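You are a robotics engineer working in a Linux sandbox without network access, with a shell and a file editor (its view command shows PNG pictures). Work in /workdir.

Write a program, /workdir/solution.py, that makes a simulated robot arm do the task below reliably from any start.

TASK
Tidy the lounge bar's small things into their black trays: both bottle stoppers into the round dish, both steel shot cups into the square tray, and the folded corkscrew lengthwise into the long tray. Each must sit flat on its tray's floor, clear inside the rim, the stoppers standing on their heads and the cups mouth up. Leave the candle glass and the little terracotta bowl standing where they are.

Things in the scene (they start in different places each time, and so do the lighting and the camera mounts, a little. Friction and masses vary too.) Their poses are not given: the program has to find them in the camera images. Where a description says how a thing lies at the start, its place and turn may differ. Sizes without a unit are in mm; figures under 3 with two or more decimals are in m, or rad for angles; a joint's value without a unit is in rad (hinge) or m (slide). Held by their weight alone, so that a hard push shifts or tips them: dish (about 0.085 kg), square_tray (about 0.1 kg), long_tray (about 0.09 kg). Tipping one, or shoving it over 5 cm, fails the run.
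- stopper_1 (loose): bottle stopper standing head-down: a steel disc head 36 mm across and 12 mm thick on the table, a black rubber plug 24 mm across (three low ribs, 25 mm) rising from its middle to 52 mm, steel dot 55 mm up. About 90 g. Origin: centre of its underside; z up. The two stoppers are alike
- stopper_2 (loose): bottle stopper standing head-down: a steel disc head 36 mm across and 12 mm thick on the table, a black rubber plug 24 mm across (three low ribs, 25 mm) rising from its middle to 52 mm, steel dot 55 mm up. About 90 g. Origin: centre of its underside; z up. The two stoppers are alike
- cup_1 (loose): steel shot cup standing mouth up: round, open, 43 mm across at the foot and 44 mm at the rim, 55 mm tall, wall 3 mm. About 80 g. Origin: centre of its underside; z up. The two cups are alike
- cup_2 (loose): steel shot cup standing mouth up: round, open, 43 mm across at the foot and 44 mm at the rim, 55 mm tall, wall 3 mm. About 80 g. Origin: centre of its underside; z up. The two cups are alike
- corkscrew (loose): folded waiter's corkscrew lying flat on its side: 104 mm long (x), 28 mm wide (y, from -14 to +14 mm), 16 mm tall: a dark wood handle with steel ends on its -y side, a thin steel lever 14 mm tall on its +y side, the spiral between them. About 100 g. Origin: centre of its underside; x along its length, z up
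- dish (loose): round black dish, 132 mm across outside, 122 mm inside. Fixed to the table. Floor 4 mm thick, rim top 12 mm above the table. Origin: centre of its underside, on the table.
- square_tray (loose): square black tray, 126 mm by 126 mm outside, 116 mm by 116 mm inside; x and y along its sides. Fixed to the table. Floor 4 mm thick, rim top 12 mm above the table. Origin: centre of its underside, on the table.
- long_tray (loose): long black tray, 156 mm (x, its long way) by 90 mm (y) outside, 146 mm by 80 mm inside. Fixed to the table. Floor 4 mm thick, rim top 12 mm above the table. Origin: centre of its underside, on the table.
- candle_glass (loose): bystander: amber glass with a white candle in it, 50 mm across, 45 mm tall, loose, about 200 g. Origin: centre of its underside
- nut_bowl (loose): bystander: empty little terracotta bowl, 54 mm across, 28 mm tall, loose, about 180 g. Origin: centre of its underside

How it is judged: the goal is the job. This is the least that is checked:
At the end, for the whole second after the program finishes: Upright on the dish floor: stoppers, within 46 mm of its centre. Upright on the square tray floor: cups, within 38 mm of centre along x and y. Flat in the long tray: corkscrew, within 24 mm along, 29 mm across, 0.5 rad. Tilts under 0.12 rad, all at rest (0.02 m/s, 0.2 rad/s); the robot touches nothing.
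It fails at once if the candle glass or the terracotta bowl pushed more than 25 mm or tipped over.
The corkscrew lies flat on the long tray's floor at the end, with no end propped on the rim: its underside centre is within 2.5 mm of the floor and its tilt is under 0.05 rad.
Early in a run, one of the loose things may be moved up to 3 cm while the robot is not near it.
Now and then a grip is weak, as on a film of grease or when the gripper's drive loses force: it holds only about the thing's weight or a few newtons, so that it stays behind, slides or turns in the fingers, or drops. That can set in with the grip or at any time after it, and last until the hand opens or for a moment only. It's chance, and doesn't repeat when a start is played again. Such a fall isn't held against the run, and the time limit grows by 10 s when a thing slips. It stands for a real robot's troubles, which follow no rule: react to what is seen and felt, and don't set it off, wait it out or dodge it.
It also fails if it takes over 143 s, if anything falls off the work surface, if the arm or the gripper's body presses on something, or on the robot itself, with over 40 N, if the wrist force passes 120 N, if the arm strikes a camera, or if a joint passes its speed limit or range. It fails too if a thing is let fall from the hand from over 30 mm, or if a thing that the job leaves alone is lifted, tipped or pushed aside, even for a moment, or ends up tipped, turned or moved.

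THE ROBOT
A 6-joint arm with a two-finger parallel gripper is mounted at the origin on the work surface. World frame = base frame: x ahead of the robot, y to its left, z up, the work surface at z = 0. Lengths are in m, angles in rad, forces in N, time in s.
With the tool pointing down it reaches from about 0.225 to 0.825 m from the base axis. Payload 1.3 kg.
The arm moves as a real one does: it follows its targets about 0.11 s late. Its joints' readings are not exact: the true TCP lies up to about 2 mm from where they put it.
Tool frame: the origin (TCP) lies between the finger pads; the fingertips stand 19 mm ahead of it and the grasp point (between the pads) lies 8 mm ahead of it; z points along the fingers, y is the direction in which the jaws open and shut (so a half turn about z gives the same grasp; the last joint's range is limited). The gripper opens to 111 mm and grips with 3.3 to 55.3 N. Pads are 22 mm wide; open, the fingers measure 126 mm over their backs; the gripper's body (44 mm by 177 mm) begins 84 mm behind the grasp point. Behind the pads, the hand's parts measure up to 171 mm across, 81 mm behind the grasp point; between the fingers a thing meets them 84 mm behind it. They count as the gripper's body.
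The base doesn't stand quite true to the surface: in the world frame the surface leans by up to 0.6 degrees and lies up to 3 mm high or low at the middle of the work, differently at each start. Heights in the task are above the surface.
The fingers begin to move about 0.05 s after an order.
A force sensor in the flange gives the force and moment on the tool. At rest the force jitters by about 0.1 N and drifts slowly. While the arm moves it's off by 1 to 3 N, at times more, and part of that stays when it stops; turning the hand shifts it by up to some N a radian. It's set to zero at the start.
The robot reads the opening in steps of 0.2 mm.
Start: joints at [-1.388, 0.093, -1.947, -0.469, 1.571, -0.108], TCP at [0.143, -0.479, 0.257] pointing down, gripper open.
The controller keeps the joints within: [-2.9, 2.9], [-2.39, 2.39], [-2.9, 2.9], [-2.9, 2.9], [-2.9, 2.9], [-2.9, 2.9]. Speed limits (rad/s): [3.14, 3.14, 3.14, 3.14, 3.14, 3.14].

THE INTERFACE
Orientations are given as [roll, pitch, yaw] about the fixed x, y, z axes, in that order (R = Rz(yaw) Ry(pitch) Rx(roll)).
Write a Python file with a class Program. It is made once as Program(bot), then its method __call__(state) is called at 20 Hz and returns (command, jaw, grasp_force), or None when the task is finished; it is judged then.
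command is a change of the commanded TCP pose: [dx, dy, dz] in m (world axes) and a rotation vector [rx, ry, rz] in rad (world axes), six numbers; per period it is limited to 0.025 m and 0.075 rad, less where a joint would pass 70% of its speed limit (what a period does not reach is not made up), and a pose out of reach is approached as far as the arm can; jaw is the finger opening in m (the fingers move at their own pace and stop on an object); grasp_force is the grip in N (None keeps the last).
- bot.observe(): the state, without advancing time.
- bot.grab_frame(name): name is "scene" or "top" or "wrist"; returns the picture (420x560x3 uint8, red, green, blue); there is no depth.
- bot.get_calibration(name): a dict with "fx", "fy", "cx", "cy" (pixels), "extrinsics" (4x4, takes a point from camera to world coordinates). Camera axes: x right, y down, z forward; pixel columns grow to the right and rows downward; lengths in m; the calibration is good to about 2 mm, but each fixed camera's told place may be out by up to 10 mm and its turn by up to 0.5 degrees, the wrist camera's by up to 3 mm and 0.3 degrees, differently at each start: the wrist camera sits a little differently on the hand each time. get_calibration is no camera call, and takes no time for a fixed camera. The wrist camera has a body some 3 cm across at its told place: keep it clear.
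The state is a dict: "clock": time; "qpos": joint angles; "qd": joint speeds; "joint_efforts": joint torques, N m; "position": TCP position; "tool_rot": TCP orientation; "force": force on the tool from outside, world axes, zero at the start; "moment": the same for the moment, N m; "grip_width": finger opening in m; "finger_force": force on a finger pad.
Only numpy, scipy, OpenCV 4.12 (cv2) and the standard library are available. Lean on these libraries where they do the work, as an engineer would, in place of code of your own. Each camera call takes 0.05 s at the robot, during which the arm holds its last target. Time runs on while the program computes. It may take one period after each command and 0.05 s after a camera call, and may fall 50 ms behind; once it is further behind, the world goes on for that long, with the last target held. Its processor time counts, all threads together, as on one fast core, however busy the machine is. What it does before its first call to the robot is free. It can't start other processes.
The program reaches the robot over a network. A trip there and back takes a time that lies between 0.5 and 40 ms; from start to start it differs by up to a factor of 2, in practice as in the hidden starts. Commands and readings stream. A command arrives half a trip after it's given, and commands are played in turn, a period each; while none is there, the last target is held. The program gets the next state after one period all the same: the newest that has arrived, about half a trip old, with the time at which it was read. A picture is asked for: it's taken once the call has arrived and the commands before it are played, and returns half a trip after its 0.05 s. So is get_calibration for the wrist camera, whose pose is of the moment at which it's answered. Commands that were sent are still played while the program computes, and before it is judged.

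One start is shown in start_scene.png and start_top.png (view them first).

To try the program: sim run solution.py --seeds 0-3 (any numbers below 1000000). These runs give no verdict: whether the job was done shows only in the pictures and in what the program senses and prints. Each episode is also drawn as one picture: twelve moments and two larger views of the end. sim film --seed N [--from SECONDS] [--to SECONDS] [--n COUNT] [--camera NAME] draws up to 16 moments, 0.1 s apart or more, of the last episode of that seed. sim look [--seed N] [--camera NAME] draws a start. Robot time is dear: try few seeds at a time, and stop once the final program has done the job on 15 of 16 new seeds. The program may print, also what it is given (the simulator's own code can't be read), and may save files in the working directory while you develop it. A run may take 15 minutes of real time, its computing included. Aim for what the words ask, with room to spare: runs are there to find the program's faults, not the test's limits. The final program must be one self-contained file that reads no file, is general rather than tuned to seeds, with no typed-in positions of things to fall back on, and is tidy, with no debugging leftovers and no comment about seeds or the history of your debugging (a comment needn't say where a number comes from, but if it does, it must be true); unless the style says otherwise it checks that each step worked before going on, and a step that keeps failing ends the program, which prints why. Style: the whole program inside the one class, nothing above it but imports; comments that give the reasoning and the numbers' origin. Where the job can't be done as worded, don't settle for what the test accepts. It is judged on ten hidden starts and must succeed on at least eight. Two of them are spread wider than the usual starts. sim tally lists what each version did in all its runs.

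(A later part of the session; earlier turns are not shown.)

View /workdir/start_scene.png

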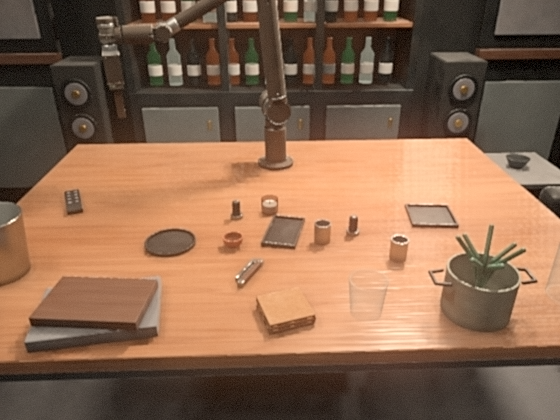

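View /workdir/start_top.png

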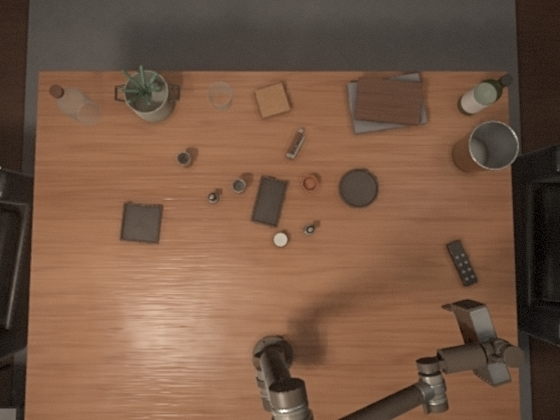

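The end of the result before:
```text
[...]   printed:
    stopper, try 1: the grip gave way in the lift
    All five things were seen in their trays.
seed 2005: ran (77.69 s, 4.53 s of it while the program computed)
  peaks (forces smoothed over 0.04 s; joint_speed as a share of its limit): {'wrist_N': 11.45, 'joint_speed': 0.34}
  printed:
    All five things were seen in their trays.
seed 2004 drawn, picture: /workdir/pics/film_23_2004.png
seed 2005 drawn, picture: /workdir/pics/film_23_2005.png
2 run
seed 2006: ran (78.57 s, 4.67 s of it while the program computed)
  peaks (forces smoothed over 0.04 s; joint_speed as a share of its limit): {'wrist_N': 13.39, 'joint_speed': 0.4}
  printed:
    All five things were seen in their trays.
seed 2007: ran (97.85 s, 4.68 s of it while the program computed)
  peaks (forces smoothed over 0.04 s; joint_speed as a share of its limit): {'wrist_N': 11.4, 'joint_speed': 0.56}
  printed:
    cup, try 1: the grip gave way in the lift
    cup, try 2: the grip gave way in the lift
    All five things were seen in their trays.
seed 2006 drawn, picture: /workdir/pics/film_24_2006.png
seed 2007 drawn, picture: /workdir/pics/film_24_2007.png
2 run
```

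```bash
cd /workdir; for r in 2008-2009 2010-2011 2012-2013 2014-2015; do sim run solution.py --seeds $r > f_$r.txt & done; wait; cat f_2008* f_201*.txt | grep -v -E "drawn|run$|printed"; python3 - <<'E'
import cv2,glob,numpy as np
T=[];S=[]
for s in range(2000,2016):
    im=cv2.imread(glob.glob(f'pics/film_*_{s}.png')[-1])
    t=cv2.resize(im[790:990,690:1070],None,fx=1.5,fy=1.5,interpolation=cv2.INTER_CUBIC);cv2.putText(t,str(s),(5,290),0,.7,(255,255,255),2);T.append(t)
    S.append(cv2.resize(np.vstack([im[85:165,340:560],im[535:615,940:1160]]),None,fx=2,fy=2,interpolation=cv2.INTER_CUBIC))
    S[-1]=np.hstack([S[-1],im[740:1060,190:390]])
T+=[T[0]*0]*2;S+=[S[0]*0]*2
cv2.imwrite('v0.png',np.vstack([np.hstack(T[i:i+3]) for i in range(0,18,3)]))
cv2.imwrite('v1.png',np.vstack([np.hstack(S[i:i+3]) for i in range(0,18,3)]))
E
```

View /workdir/v0.png

View /workdir/v1.png

```text
seed 2008: ran (84.22 s, 4.08 s of it while the program computed)
  peaks (forces smoothed over 0.04 s; joint_speed as a share of its limit): {'wrist_N': 15.21, 'joint_speed': 0.35}
    All five things were seen in their trays.
seed 2009: ran (75.26 s, 4.77 s of it while the program computed)
  peaks (forces smoothed over 0.04 s; joint_speed as a share of its limit): {'wrist_N': 15.9, 'joint_speed': 0.56}
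    All five things were seen in their trays.
seed 2010: ran (79.81 s, 4.65 s of it while the program computed)
  peaks (forces smoothed over 0.04 s; joint_speed as a share of its limit): {'wrist_N': 18.5, 'joint_speed': 0.54}
    All five things were seen in their trays.
seed 2011: ran (77.43 s, 3.92 s of it while the program computed)
  peaks (forces smoothed over 0.04 s; joint_speed as a share of its limit): {'wrist_N': 18.93, 'joint_speed': 0.32}
    All five things were seen in their trays.
seed 2012: ran (75.73 s, 3.9 s of it while the program computed)
  peaks (forces smoothed over 0.04 s; joint_speed as a share of its limit): {'wrist_N': 6.04, 'joint_speed': 0.37}
    All five things were seen in their trays.
seed 2013: ran (78.81 s, 4.41 s of it while the program computed)
  peaks (forces smoothed over 0.04 s; joint_speed as a share of its limit): {'wrist_N': 14.75, 'joint_speed': 0.56}
    All five things were seen in their trays.
seed 2014: ran (74.06 s, 4.23 s of it while the program computed)
  peaks (forces smoothed over 0.04 s; joint_speed as a share of its limit): {'wrist_N': 12.39, 'joint_speed': 0.44}
    All five things were seen in their trays.
seed 2015: ran (90.54 s, 4.65 s of it while the program computed)
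  peaks (forces smoothed over 0.04 s; joint_speed as a share of its limit): {'wrist_N': 19.21, 'joint_speed': 0.54}
    stopper, try 1: the grip gave way in the lift
    stopper, try 2: the grip gave way in the lift
    All five things were seen in their trays.
```

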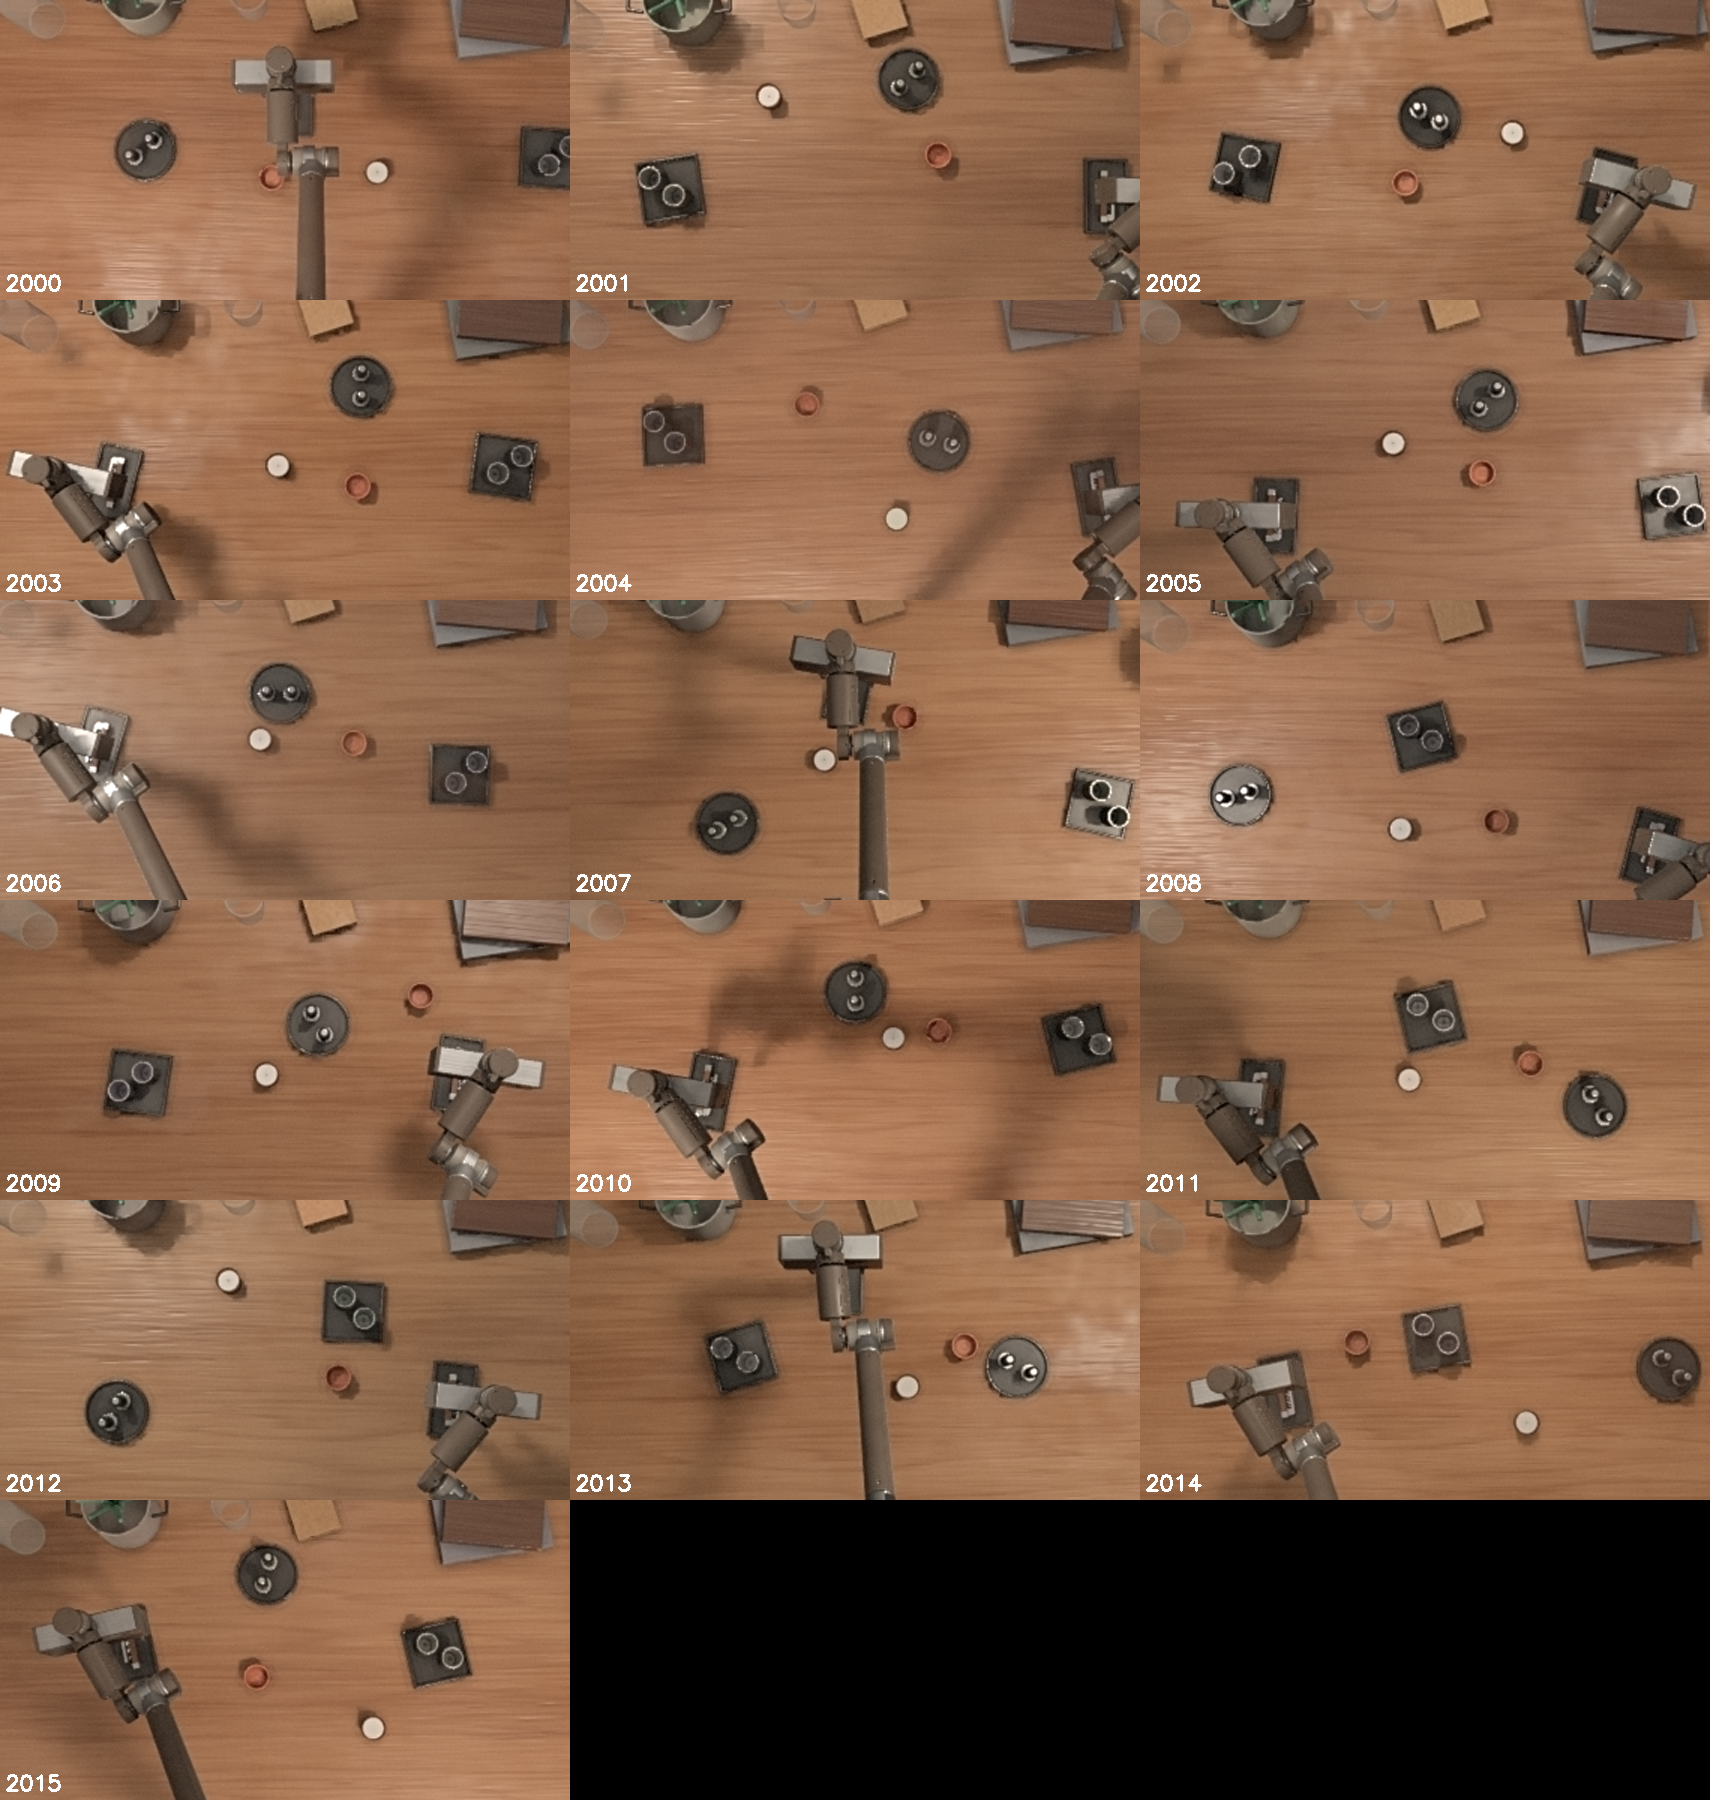

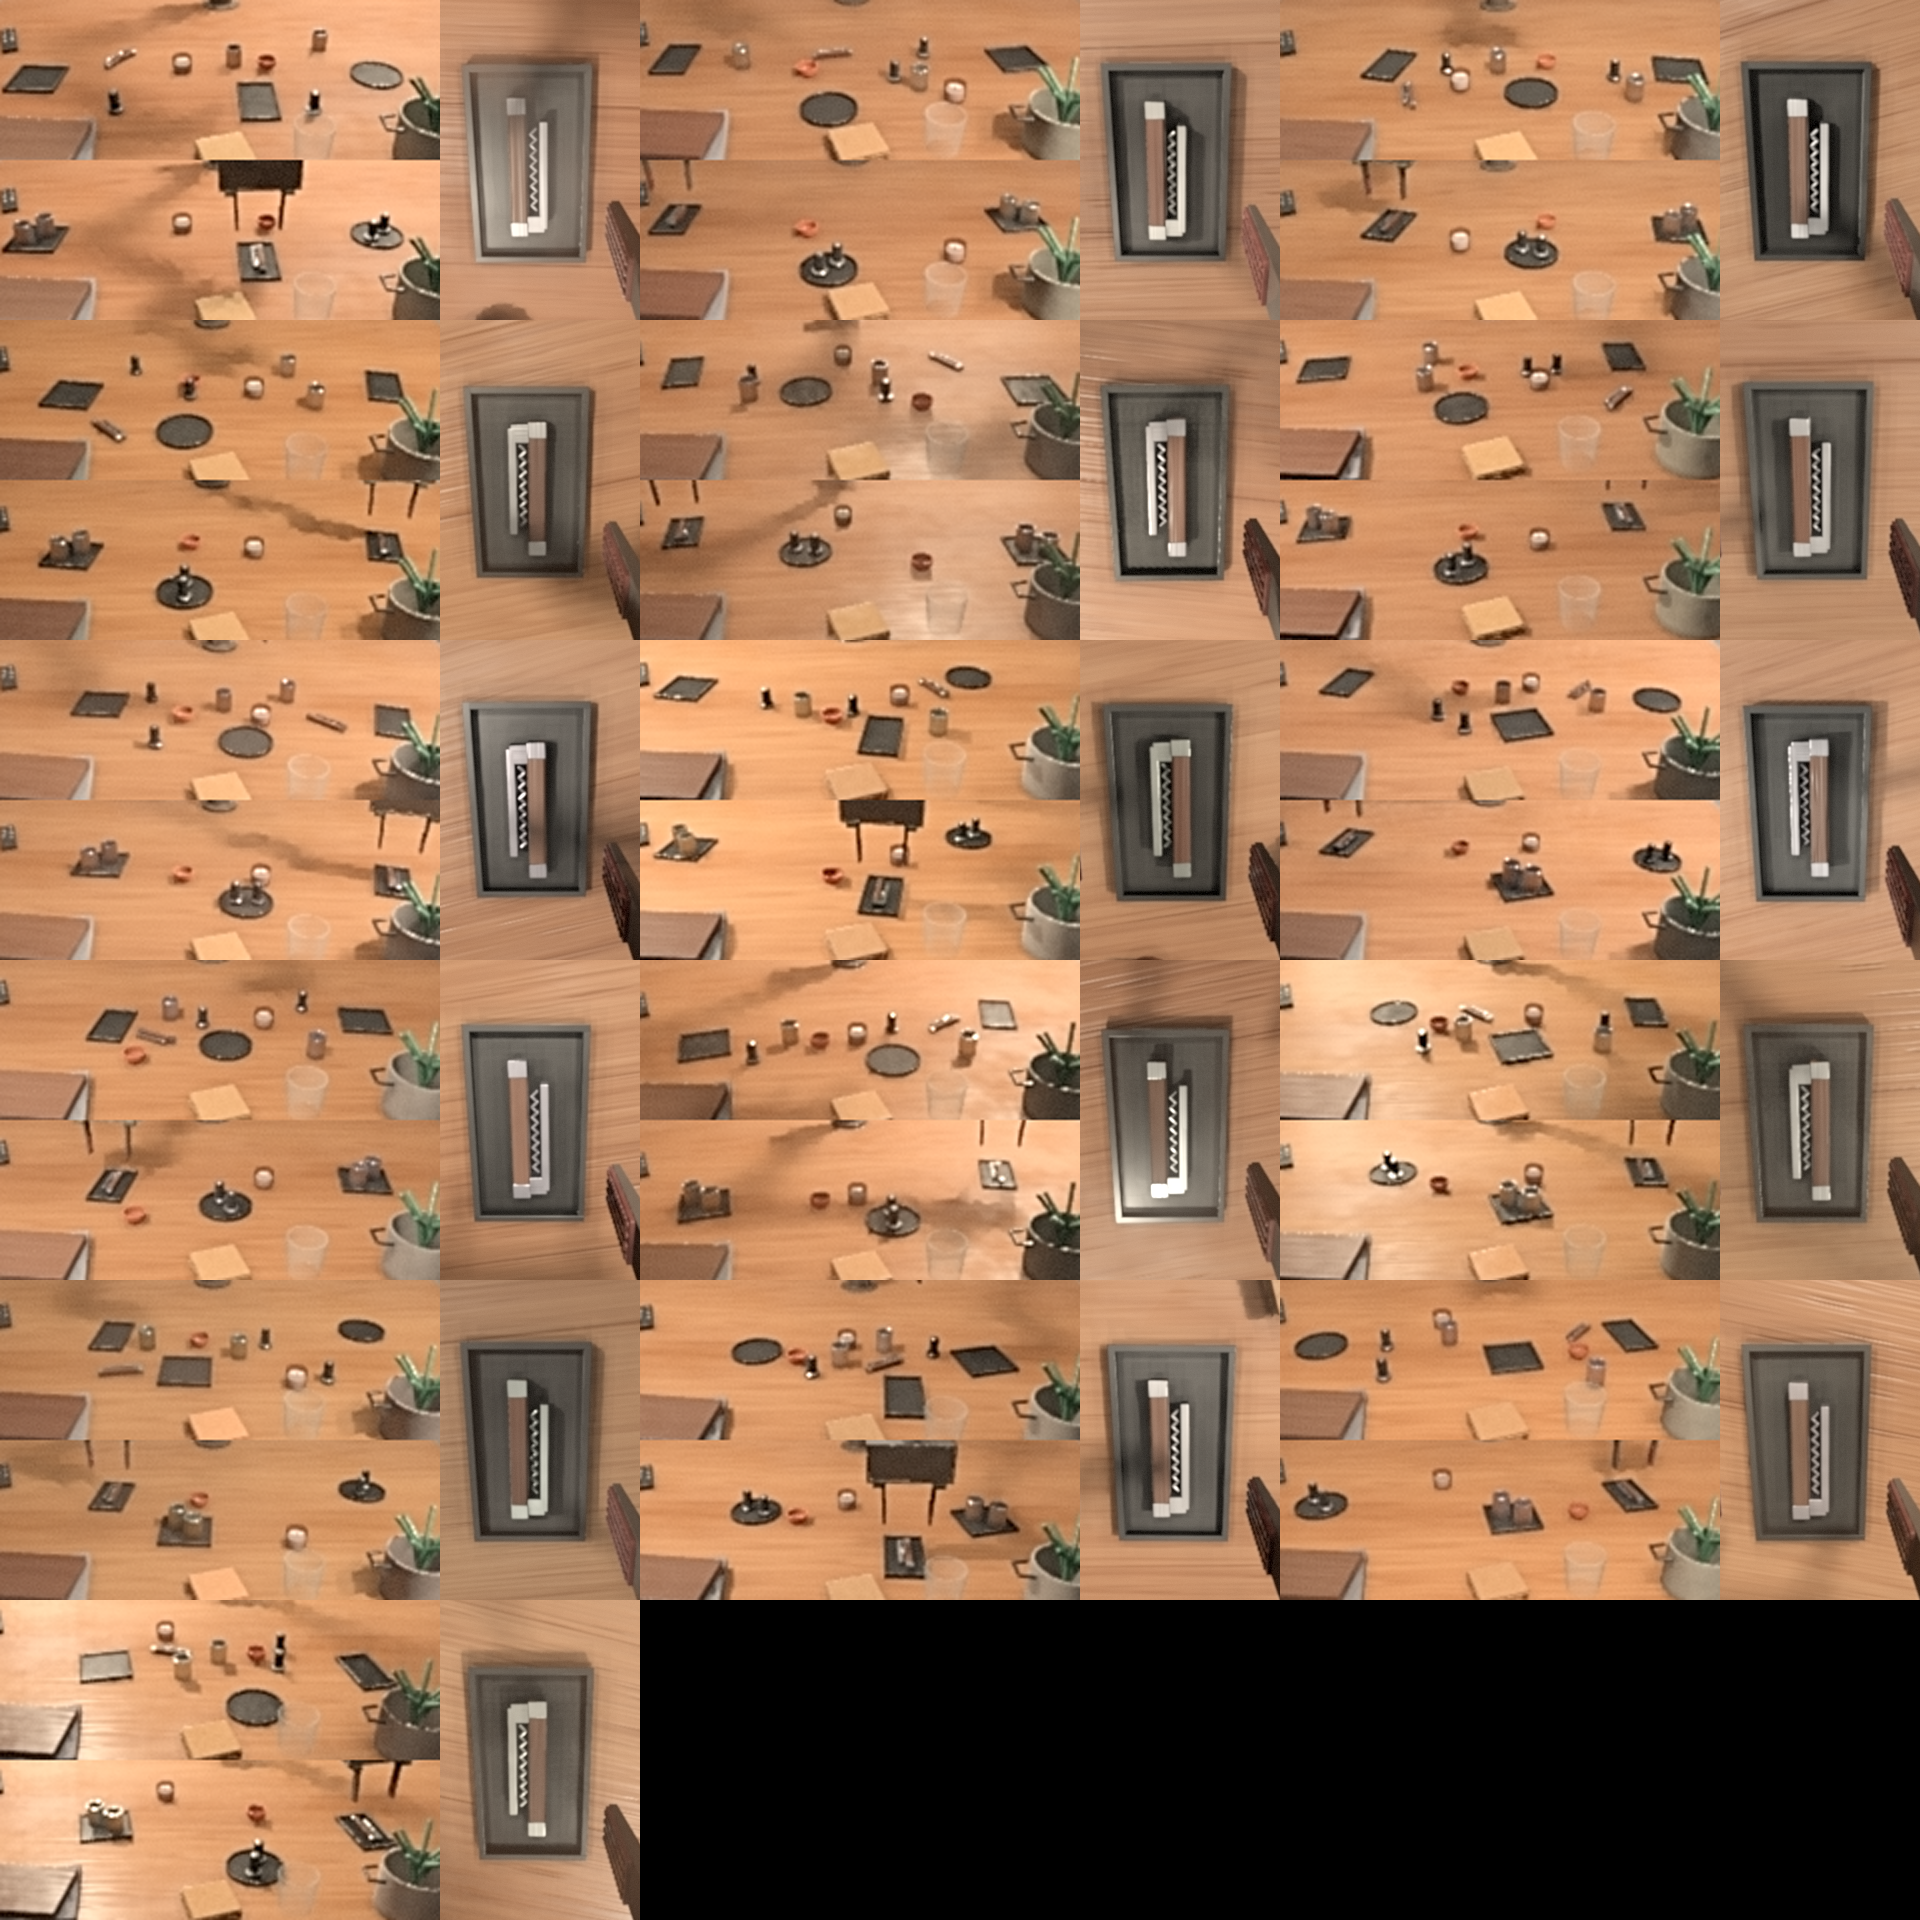

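```bash
cd /workdir; sim tally | tail -25; a=$(sim film --seed 2015 --from 10 --to 40 --n 16 --camera wrist | awk '{print $2}'); cp $a a1.png; python3 - <<'E'
import cv2,glob,numpy as np
cv2.imwrite('v0.png',np.vstack([cv2.imread(glob.glob(f'pics/film_*_{s}.png')[-1])[:675] for s in (2007,2015)]))
E
grep -n -i -E "seed|debug|open\(|pickle" solution.py
```

View /workdir/v0.png

View /workdir/a1.png

```text
versions 1-5: 6 runs
version 6, data/dbg_30.py: 1 runs, on seeds 30; peak wrist force 9 N, highest fall 15 mm, largest shift of a thing to be left alone 0 mm
version 7, data/dbg_3.py: 1 runs, on seeds 3; peak wrist force 8 N, highest fall 16 mm, largest shift of a thing to be left alone 0 mm
version 8, data/dbg_102.py: 1 runs, on seeds 102; peak wrist force 10 N, highest fall 0 mm, largest shift of a thing to be left alone 0 mm
version 9, data/dbg_100.py: 1 runs, on seeds 100; peak wrist force 16 N, highest fall 0 mm, largest shift of a thing to be left alone 0 mm
version 10, data/dbg_5.py: 1 runs, on seeds 5; peak wrist force 11 N, highest fall 31 mm, largest shift of a thing to be left alone 0 mm
version 11, data/dbg_103.py: 1 runs, on seeds 103; peak wrist force 12 N, highest fall 0 mm, largest shift of a thing to be left alone 0 mm
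version 12, data/dbg_101.py: 1 runs, on seeds 101; peak wrist force 21 N, highest fall 0 mm, largest shift of a thing to be left alone 0 mm
version 13, data/dbg_104.py: 1 runs, on seeds 104; peak wrist force 10 N, highest fall 0 mm, largest shift of a thing to be left alone 0 mm
version 14, data/dbg_106.py: 1 runs, on seeds 106; peak wrist force 13 N, highest fall 0 mm, largest shift of a thing to be left alone 0 mm
version 15, data/dbg_105.py: 1 runs, on seeds 105; peak wrist force 12 N, highest fall 0 mm, largest shift of a thing to be left alone 0 mm
version 16, data/dbg_107.py: 1 runs, on seeds 107; peak wrist force 11 N, highest fall 14 mm, largest shift of a thing to be left alone 0 mm
version 17, solution.py as it stands: 16 runs, on seeds 2000-2015; peak wrist force 20 N, highest fall 0 mm, largest shift of a thing to be left alone 0 mm
```

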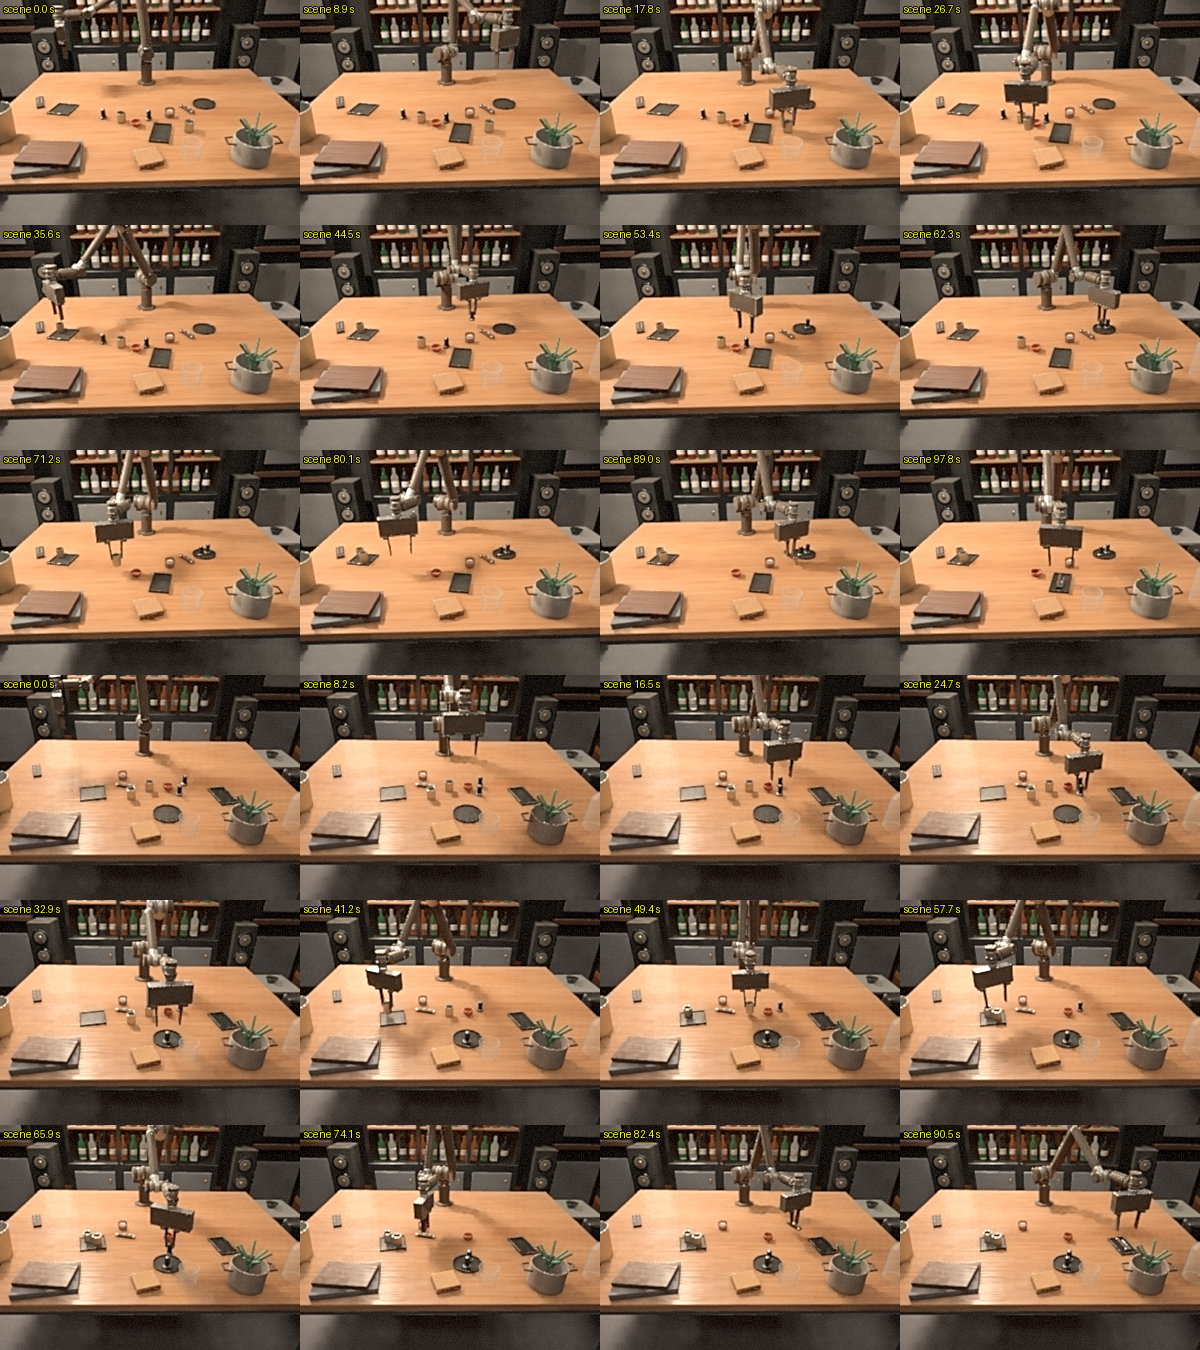

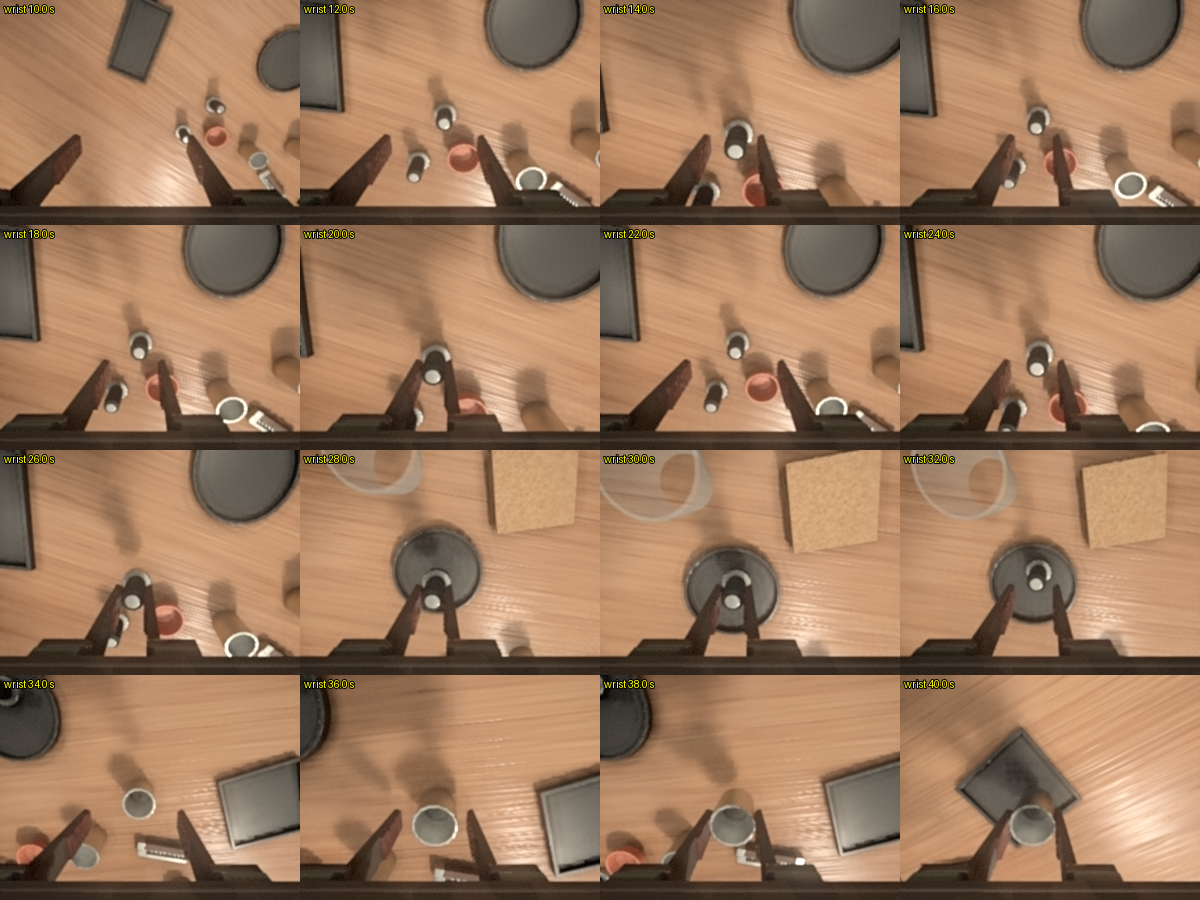

